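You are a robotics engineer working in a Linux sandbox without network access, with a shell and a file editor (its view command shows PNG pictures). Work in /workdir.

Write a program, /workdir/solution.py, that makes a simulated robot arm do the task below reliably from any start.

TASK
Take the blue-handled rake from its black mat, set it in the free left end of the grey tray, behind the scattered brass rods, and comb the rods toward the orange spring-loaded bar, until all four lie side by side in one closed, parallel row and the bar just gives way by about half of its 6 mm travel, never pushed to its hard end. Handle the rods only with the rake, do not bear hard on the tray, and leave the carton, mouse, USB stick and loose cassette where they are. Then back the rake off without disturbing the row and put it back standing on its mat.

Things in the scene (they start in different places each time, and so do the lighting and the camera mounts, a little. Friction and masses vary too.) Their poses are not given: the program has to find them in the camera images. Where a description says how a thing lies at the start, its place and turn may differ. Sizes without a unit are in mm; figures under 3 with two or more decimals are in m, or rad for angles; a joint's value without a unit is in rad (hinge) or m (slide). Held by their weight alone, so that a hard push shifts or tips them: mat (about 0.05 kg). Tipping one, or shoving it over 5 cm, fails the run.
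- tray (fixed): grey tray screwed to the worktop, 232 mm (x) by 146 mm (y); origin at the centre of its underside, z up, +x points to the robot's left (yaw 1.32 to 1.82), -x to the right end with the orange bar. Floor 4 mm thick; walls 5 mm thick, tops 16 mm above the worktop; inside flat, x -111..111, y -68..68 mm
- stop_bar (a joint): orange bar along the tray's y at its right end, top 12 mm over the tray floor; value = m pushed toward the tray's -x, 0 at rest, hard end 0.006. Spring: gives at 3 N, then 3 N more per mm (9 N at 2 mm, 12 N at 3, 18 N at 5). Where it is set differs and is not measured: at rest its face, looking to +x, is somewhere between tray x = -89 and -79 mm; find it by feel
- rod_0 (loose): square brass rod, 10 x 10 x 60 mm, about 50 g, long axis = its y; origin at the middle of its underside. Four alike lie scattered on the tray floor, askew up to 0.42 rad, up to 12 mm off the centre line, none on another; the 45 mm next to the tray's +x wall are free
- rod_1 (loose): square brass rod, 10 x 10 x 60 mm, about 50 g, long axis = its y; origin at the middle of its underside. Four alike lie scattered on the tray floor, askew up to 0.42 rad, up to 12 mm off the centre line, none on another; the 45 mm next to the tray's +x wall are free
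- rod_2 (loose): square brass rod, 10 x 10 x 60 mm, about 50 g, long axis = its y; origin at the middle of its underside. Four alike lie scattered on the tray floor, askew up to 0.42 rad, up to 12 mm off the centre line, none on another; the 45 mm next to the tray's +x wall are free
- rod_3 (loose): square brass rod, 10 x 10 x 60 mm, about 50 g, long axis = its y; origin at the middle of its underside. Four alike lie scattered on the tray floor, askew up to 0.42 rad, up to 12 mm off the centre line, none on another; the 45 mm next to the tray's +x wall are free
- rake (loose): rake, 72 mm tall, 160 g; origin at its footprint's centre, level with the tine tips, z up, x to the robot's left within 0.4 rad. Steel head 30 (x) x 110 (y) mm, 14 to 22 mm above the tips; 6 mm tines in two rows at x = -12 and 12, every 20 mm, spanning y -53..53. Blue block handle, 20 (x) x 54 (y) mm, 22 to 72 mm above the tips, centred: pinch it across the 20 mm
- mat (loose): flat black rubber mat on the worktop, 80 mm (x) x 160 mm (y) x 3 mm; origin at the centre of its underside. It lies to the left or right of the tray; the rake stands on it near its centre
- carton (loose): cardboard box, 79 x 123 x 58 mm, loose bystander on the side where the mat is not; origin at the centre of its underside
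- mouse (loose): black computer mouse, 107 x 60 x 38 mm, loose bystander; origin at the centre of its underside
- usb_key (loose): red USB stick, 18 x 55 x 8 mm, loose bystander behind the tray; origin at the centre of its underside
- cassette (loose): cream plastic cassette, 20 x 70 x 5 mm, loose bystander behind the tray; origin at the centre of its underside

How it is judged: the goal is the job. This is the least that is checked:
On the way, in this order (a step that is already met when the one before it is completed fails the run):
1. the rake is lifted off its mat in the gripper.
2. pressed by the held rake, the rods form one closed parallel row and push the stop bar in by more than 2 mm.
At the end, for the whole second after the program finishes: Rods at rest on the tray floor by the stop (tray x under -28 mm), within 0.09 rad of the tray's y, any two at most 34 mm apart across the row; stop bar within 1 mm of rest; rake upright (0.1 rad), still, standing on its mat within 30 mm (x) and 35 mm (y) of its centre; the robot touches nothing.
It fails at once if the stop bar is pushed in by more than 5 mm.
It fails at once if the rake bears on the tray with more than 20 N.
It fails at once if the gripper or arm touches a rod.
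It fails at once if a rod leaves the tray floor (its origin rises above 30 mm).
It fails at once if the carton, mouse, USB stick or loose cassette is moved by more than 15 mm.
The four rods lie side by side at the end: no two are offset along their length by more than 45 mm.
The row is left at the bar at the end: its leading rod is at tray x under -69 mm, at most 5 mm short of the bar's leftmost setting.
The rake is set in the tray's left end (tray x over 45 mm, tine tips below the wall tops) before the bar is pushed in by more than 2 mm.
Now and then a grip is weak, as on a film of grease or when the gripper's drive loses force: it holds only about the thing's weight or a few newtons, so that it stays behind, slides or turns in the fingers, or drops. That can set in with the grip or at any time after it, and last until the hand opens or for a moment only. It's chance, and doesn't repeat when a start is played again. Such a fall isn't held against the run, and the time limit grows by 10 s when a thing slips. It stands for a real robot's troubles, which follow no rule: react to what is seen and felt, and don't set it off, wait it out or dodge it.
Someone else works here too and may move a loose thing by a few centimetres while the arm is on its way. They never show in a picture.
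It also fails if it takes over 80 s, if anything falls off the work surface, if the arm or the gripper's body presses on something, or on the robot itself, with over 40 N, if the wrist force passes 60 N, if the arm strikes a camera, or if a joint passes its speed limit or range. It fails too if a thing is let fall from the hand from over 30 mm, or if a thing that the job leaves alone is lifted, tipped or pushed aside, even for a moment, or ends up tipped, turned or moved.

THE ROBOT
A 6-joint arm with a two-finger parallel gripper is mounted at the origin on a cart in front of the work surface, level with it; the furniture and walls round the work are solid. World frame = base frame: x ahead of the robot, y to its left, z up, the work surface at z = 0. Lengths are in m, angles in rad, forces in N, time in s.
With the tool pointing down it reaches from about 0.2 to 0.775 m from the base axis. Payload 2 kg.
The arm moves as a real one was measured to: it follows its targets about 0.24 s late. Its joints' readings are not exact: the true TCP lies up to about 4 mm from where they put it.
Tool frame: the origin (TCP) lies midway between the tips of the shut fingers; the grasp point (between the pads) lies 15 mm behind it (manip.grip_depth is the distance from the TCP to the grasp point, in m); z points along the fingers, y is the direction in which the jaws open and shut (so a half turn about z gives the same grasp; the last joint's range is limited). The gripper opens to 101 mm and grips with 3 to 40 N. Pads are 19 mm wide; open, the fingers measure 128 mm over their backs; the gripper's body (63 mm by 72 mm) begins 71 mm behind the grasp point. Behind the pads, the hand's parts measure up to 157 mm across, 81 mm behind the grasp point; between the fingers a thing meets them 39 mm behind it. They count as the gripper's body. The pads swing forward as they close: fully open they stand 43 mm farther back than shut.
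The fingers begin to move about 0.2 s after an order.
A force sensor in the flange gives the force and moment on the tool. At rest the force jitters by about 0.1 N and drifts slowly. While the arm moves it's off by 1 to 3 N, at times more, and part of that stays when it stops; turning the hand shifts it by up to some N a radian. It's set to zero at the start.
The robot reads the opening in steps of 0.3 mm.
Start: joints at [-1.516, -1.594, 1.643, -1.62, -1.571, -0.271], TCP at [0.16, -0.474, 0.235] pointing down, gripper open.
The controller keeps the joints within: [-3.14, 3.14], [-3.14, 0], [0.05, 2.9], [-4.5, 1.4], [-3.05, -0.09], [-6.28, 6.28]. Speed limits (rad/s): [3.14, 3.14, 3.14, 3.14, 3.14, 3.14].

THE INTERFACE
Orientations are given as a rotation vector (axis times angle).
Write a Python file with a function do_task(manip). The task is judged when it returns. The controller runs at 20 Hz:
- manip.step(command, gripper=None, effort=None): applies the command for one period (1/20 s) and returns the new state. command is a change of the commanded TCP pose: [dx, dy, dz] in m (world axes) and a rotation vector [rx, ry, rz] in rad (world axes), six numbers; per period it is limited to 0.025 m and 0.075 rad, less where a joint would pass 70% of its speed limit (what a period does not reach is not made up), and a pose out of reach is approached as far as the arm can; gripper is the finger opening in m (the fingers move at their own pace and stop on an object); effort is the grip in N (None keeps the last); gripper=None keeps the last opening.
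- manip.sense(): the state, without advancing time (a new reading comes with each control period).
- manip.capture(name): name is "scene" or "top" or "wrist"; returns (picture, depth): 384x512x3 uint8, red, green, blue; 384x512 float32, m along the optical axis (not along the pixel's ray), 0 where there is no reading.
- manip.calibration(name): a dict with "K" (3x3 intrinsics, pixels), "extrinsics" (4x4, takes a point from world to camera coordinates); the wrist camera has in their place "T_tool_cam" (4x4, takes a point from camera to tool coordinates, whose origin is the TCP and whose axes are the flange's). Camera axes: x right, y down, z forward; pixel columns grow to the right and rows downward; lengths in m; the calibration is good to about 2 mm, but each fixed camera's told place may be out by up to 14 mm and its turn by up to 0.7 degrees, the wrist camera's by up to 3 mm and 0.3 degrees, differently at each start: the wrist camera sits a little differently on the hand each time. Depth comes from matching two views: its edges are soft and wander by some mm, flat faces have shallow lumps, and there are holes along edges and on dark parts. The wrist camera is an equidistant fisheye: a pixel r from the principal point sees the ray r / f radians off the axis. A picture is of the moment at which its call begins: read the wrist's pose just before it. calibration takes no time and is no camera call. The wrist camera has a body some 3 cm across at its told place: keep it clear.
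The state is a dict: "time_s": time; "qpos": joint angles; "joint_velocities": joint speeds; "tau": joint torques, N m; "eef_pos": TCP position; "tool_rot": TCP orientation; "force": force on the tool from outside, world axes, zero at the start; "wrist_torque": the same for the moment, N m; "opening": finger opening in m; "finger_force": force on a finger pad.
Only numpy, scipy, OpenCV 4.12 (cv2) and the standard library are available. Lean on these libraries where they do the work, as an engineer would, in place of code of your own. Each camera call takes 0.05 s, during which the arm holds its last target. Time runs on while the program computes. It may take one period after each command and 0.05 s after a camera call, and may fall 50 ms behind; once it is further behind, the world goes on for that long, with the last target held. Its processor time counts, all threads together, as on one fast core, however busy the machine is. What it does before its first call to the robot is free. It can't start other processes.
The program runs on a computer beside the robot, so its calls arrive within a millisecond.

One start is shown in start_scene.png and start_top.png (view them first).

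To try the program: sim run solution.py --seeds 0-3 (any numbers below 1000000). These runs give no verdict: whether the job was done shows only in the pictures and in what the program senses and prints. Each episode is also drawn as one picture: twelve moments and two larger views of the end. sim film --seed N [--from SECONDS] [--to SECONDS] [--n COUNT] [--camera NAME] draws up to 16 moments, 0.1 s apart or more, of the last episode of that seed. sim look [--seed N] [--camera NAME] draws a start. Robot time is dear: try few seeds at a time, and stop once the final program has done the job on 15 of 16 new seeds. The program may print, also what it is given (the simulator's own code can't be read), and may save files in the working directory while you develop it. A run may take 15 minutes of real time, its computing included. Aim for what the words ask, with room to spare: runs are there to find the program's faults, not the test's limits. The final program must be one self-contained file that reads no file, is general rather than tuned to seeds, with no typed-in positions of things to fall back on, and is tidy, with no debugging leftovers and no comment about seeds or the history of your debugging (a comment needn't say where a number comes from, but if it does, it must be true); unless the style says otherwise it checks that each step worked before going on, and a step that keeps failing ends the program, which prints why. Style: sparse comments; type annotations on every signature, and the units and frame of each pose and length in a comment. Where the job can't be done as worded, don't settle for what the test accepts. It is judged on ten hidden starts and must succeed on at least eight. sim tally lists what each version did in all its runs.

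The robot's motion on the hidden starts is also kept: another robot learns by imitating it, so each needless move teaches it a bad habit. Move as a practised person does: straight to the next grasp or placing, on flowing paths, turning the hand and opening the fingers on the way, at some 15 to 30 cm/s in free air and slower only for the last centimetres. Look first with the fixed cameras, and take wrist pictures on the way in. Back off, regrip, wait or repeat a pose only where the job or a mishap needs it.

View /workdir/start_scene.png

View /workdir/start_top.png

```bash
cd /workdir; ls -la; sim --help; sim run --help; sim film --help; sim look --help; nproc; python3 -V
```

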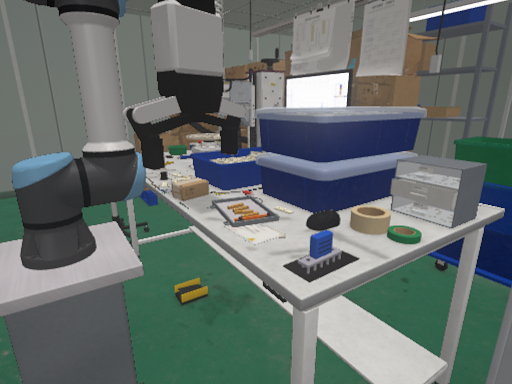

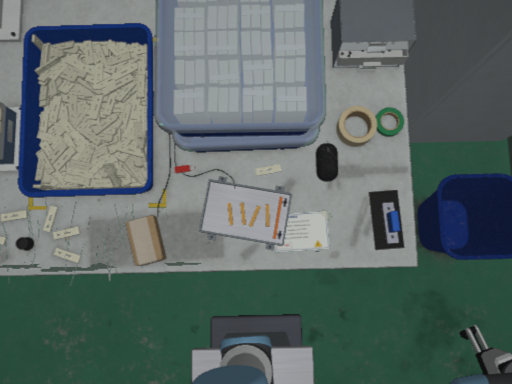

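```text
total 484
drwxr-xr-x  3 agent agent   4096 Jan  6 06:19 .
drwxr-xr-x 23 root  root    4096 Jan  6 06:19 ..
drwxr-xr-x  2 agent agent   4096 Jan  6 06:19 pics
-rw-r--r--  1 agent agent 250628 Jan  1  1970 start_scene.png
-rw-r--r--  1 agent agent 228281 Jan  1  1970 start_top.png
usage: sim [-h] {run,look,film,tally} ...

positional arguments:
  {run,look,film,tally}

options:
  -h, --help            show this help message and exit
usage: sim run [-h] [--seeds SEEDS] [--film] program

positional arguments:
  program

options:
  -h, --help     show this help message and exit
  --seeds SEEDS
  --film
usage: sim film [-h] [--seed SEED] [--from START] [--to STOP] [--n N]
                [--camera CAMERA]

options:
  -h, --help       show this help message and exit
  --seed SEED
  --from START
  --to STOP
  --n N
  --camera CAMERA
usage: sim look [-h] [--seed SEED] [--camera CAMERA]

options:
  -h, --help       show this help message and exit
  --seed SEED
  --camera CAMERA
4
Python 3.13.15
```

```bash
cd /workdir; mkdir -p d; cat > cap.py <<'E'
import numpy as np, pickle, os, time
def do_task(manip):
    out={}
    for n in ("top","scene","wrist"):
        out[n]=(manip.capture(n),manip.calibration(n))
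    out['s']=manip.sense()
    k=len([f for f in os.listdir('d') if f.startswith('start')])
    pickle.dump(out,open(f'd/start{k}.pkl','wb'))
    if k==0:
        np.set_printoptions(precision=4,suppress=True)
        for n in ("top","scene","wrist"): print(n,out[n][1])
        print(out['s'], manip.grip_depth, [a for a in dir(manip) if not a.startswith('_')])
E
time sim run cap.py --seeds 0-7; ls d pics; python3 -c "import scipy,cv2,numpy;print(scipy.__version__,numpy.__version__); import matplotlib"
```

```text
seed 0: ran (1.45 s)
  peaks (forces smoothed over 0.04 s; joint_speed as a share of its limit): {'wrist_N': 0.02, 'joint_speed': 0.0}
seed 1: ran (1.45 s)
  peaks (forces smoothed over 0.04 s; joint_speed as a share of its limit): {'wrist_N': 0.02, 'joint_speed': 0.0}
seed 2: ran (1.45 s)
  peaks (forces smoothed over 0.04 s; joint_speed as a share of its limit): {'wrist_N': 0.02, 'joint_speed': 0.0}
  printed:
    top {'K': array([[496.0656,   0.    , 262.88  ],
           [  0.    , 496.0656, 191.3581],
           [  0.    ,   0.    ,   1.    ]]), 'extrinsics': array([[-0.0305, -0.9995, -0.0084,  0.0009],
           [-0.9925,  0.0313, -0.1178,  0.5445],
           [ 0.118 ,  0.0047, -0.993 ,  1.3188],
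           [ 0.    ,  0.    ,  0.    ,  1.    ]])}
    scene {'K': array([[309.4402,   0.    , 253.2253],
           [  0.    , 309.4402, 195.9131],
           [  0.    ,   0.    ,   1.    ]]), 'extrinsics': array([[ 0.8408, -0.5413,  0.0013, -0.4638],
           [-0.1611, -0.2526, -0.9541,  0.1105],
           [ 0.5168,  0.802 , -0.2996,  0.7359],
           [ 0.    ,  0.    ,  0.    ,  1.    ]])}
    wrist {'K': array([[297.3186,   0.    , 254.7429],
           [  0.    , 297.3186, 189.7799],
           [  0.    ,   0.    ,   1.    ]]), 'T_tool_cam': array([[-0.0012, -0.923 , -0.3849,  0.0878],
           [ 1.    , -0.0009, -0.0008, -0.0162],
           [ 0.0004, -0.3849,  0.923 , -0.1744],
           [ 0.    ,  0.    ,  0.    ,  1.    ]])}
    {'time_s': 0.15, 'qpos': array([-1.5163, -1.5939,  1.6434, -1.6203, -1.5708, -0.2713]), 'joint_velocities': array([-0.0002,  0.0002, -0.0003,  0.0008,  0.0001,  0.0001]), 'tau': array([  0.0026, -21.5967, -22.4979,  -2.383 ,  -0.0145,  -0.0087]), 'eef_pos': array([ 0.16  , -0.4737,  0.235 ]), 'tool_rot': array([ 2.5523, -1.8318, -0.    ]), 'force': array([-0.0747,  0.0154,  0.0536]), 'wrist_torque': array([0.0017, 0.0013, 0.0008]), 'finger_force': 0.0, 'opening': 0.100792} 0.015 ['Unreachable', 'calibration', 'capture', 'grip_depth', 'sense', 'step']
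seed 3: ran (1.45 s)
  peaks (forces smoothed over 0.04 s; joint_speed as a share of its limit): {'wrist_N': 0.02, 'joint_speed': 0.0}
seed 4: ran (1.45 s)
  peaks (forces smoothed over 0.04 s; joint_speed as a share of its limit): {'wrist_N': 0.02, 'joint_speed': 0.0}
seed 5: ran (1.45 s)
  peaks (forces smoothed over 0.04 s; joint_speed as a share of its limit): {'wrist_N': 0.02, 'joint_speed': 0.0}
seed 6: ran (1.45 s)
  peaks (forces smoothed over 0.04 s; joint_speed as a share of its limit): {'wrist_N': 0.02, 'joint_speed': 0.0}
seed 7: ran (1.45 s)
  peaks (forces smoothed over 0.04 s; joint_speed as a share of its limit): {'wrist_N': 0.02, 'joint_speed': 0.0}
8 run
d:
start0.pkl
start1.pkl
start2.pkl
start3.pkl
start4.pkl
start5.pkl
start6.pkl
start7.pkl

pics:
1.16.1 2.3.5

real	0m19.858s
user	0m0.023s
sys	0m0.015s
Traceback (most recent call last):
  File "<string>", line 1, in <module>
    import scipy,cv2,numpy;print(scipy.__version__,numpy.__version__); import matplotlib
                                                                       ^^^^^^^^^^^^^^^^^
ModuleNotFoundError: No module named 'matplotlib'
```

```bash
cd /workdir; cat > v.py <<'E'
import pickle,numpy as np,cv2
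def ortho(img,cal,z=0.0,x=(0.2,0.7),y=(-0.5,0.5),res=0.001):
    X,Y=np.meshgrid(np.arange(x[1],x[0],-res),np.arange(y[1],y[0],-res),indexing='ij')
    P=np.stack([X,Y,0*X+z,0*X+1],-1)@cal['extrinsics'].T
    uv=P[...,:3]@cal['K'].T; uv=(uv[...,:2]/uv[...,2:]).astype('f4')
    return cv2.remap(img,uv[...,0],uv[...,1],cv2.INTER_CUBIC)
if __name__=='__main__':
    o=[];s=[]
    for k in range(8):
        d=pickle.load(open(f'd/start{k}.pkl','rb'))
        (im,de),c=d['top']; o.append(ortho(im,c,x=(0.25,0.68),y=(-.5,.5)))
        s.append(d['scene'][0][0]); print(np.linalg.inv(c['extrinsics'])[:3,3],np.linalg.inv(d['scene'][1]['extrinsics'])[:3,3],d['s']['eef_pos'])
    cv2.imwrite('pics/o.png',np.vstack([np.hstack(o[i:i+2]) for i in range(0,8,2)])[...,::-1])
    cv2.imwrite('pics/s.png',np.vstack([np.hstack(s[i:i+4]) for i in range(0,8,4)])[...,::-1])
E
python3 v.py; ls -R run* 2>/dev/null; ls pics
```

View /workdir/pics/o.png

View /workdir/pics/s.png

```text
[ 0.38478275 -0.02241903  1.37377721] [ 0.0274113  -0.81334592  0.32651161] [ 0.16003979 -0.4736883   0.23499387]
[ 0.39149769 -0.01106862  1.33597025] [ 0.05427185 -0.79877017  0.32085864] [ 0.1600341  -0.47369022  0.23499387]
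[ 0.39910218 -0.02234712  1.36700645] [ 0.03956735 -0.79986304  0.33135474] [ 0.16003979 -0.4736883   0.23499387]
[ 0.40161567 -0.0033979   1.34680596] [ 0.03463983 -0.81949178  0.32585118] [ 0.1600341  -0.47369022  0.23499387]
[ 0.3950226  -0.01303223  1.32900024] [ 0.0446763  -0.79082558  0.34941907] [ 0.16003979 -0.4736883   0.23499387]
[ 0.37092412 -0.01491607  1.36275007] [ 0.04346833 -0.78640275  0.32500958] [ 0.16003979 -0.4736883   0.23499387]
[ 0.37527592 -0.03084717  1.36568723] [ 0.05411513 -0.78423381  0.35075908] [ 0.16003979 -0.4736883   0.23499387]
[ 0.39020919 -0.00506854  1.33363954] [ 0.01930246 -0.80627033  0.31911936] [ 0.16003979 -0.4736883   0.23499387]
o.png
s.png
```

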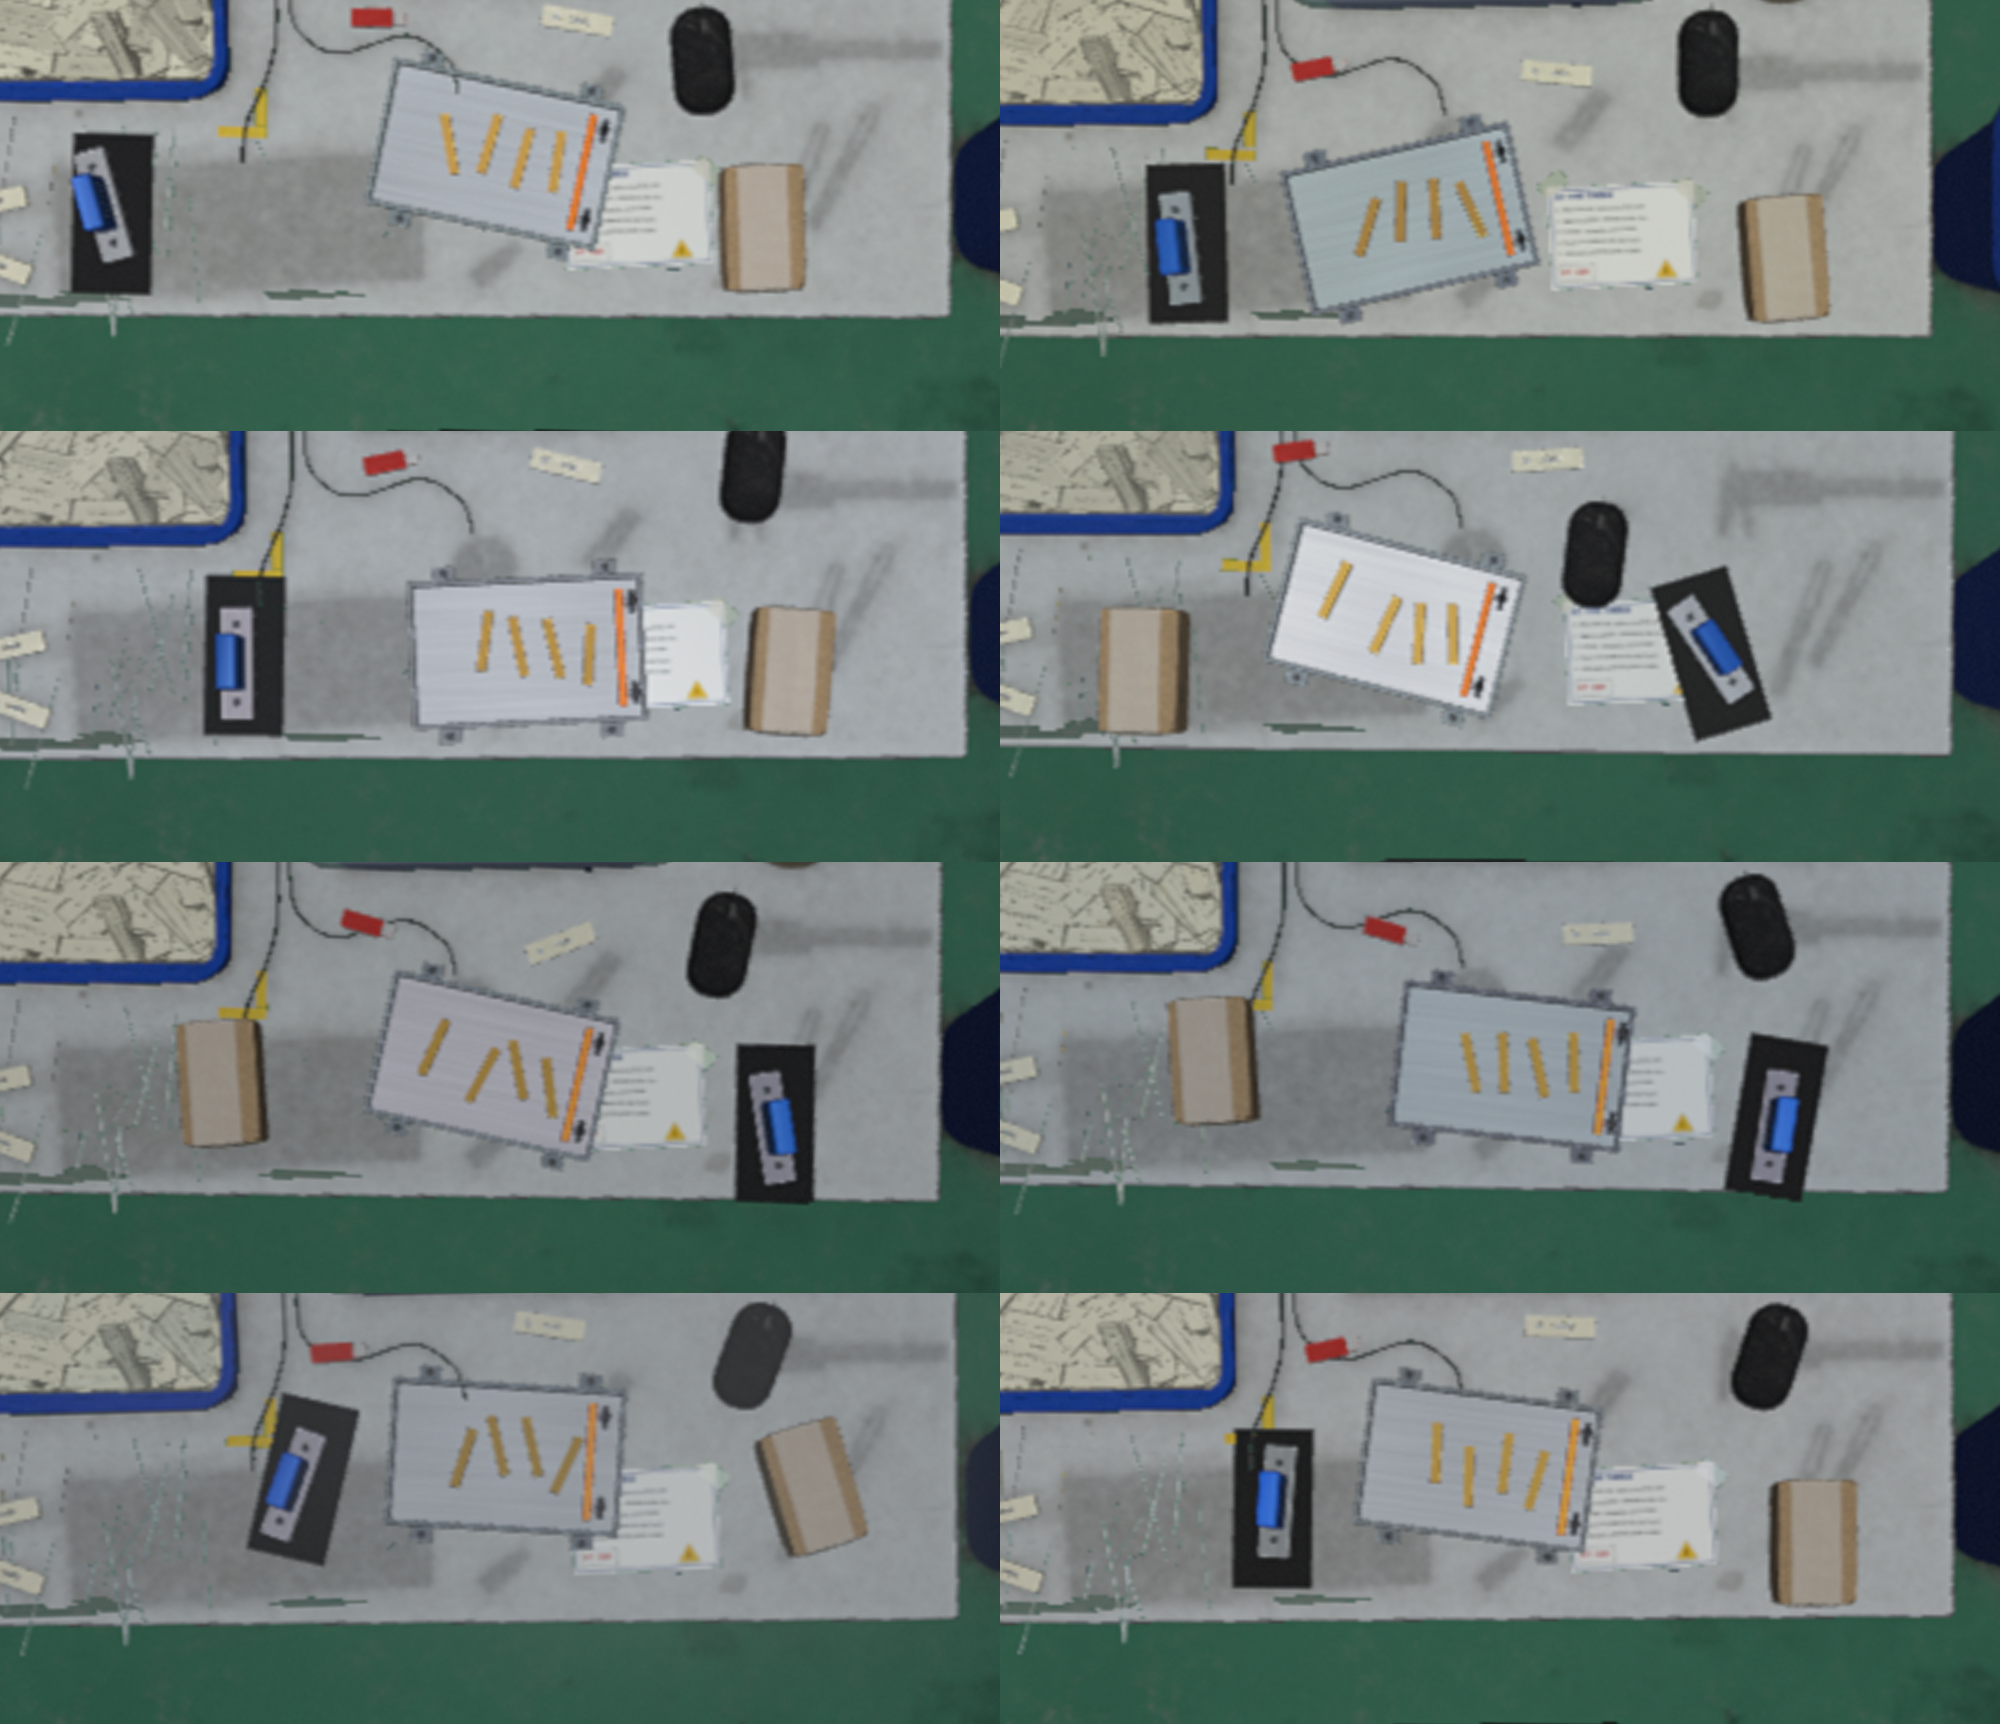

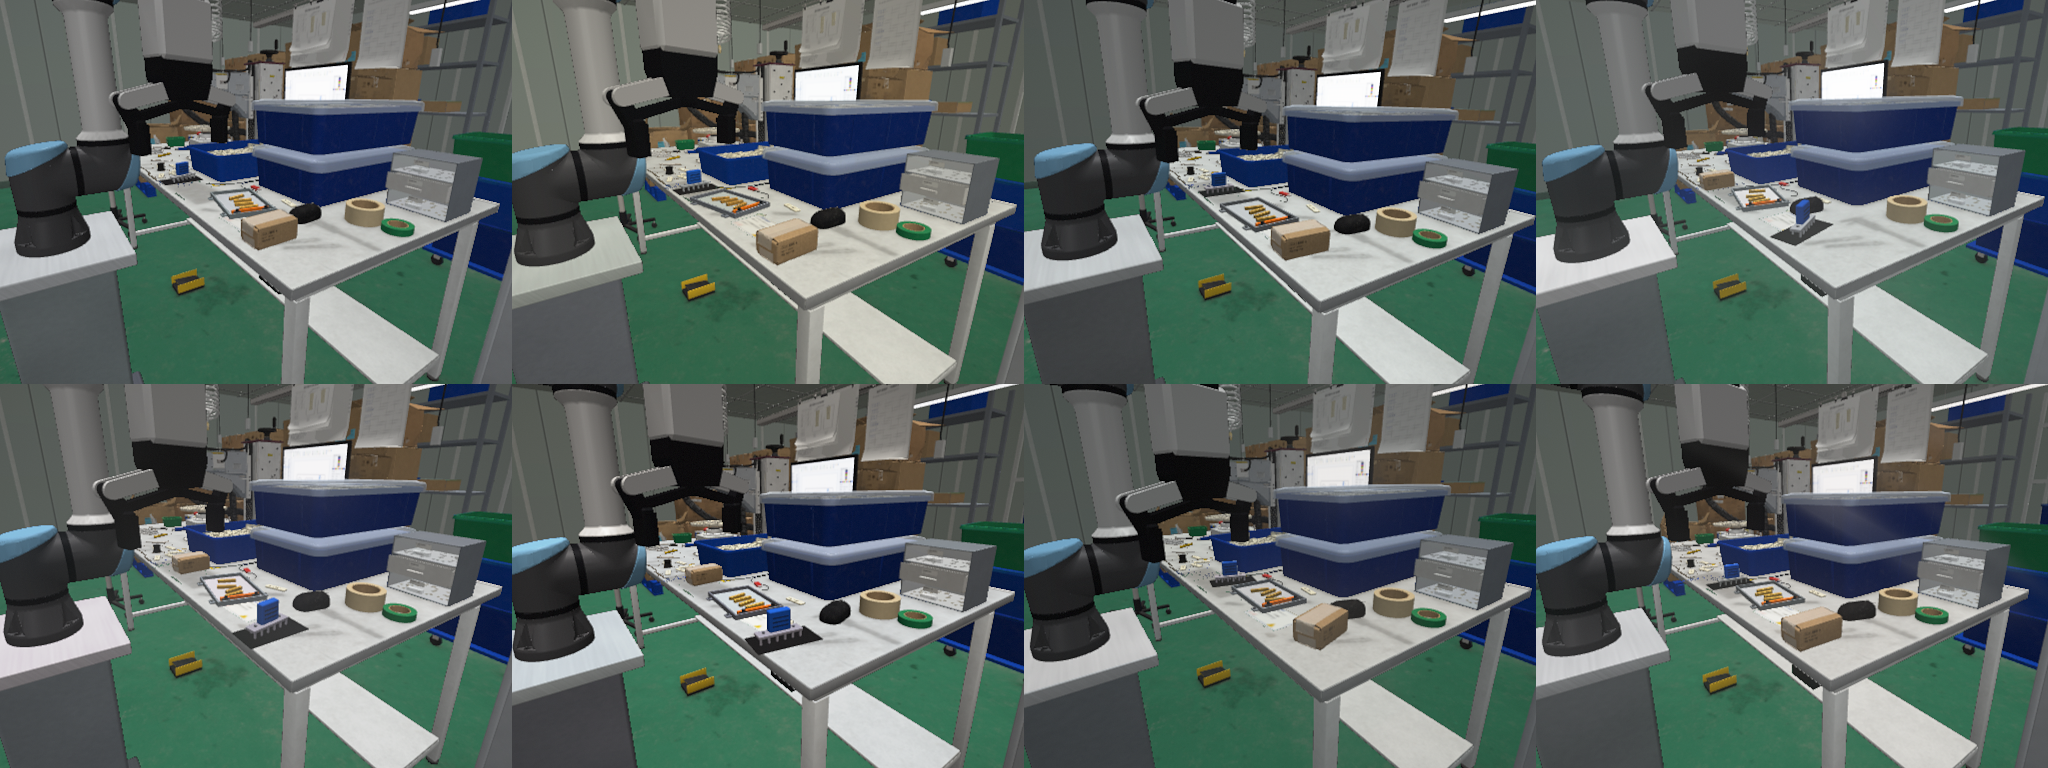

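```bash
cd /workdir; cat > v2.py <<'E'
import pickle,numpy as np,cv2
o=[]
for k in (0,3,6):
    d=pickle.load(open(f'd/start{k}.pkl','rb'))
    (im,de),c=d['top']; K=c['K'];T=np.linalg.inv(c['extrinsics'])
    v,u=np.indices(de.shape)
    P=np.stack([(u-K[0,2])/K[0,0]*de,(v-K[1,2])/K[1,1]*de,de],-1)@T[:3,:3].T+T[:3,3]
    z=cv2.applyColorMap(np.clip((P[...,2]+.02)/.11*255,0,255).astype('u1'),cv2.COLORMAP_TURBO); z[de==0]=0
    o.append(np.hstack([im[130:290,70:430,::-1],z[130:290,70:430]]))
    hsv=cv2.cvtColor(im,cv2.COLOR_RGB2HSV)
cv2.imwrite('pics/o.png',cv2.resize(np.vstack(o),None,fx=2.7,fy=2.7,interpolation=cv2.INTER_NEAREST))
(im,de),c=d['wrist']
cv2.imwrite('pics/w.png',np.hstack([im[...,::-1],cv2.applyColorMap(np.clip(de/.5*255,0,255).astype('u1'),cv2.COLORMAP_TURBO)]))
E
python3 v2.py
```

View /workdir/pics/o.png

View /workdir/pics/w.png

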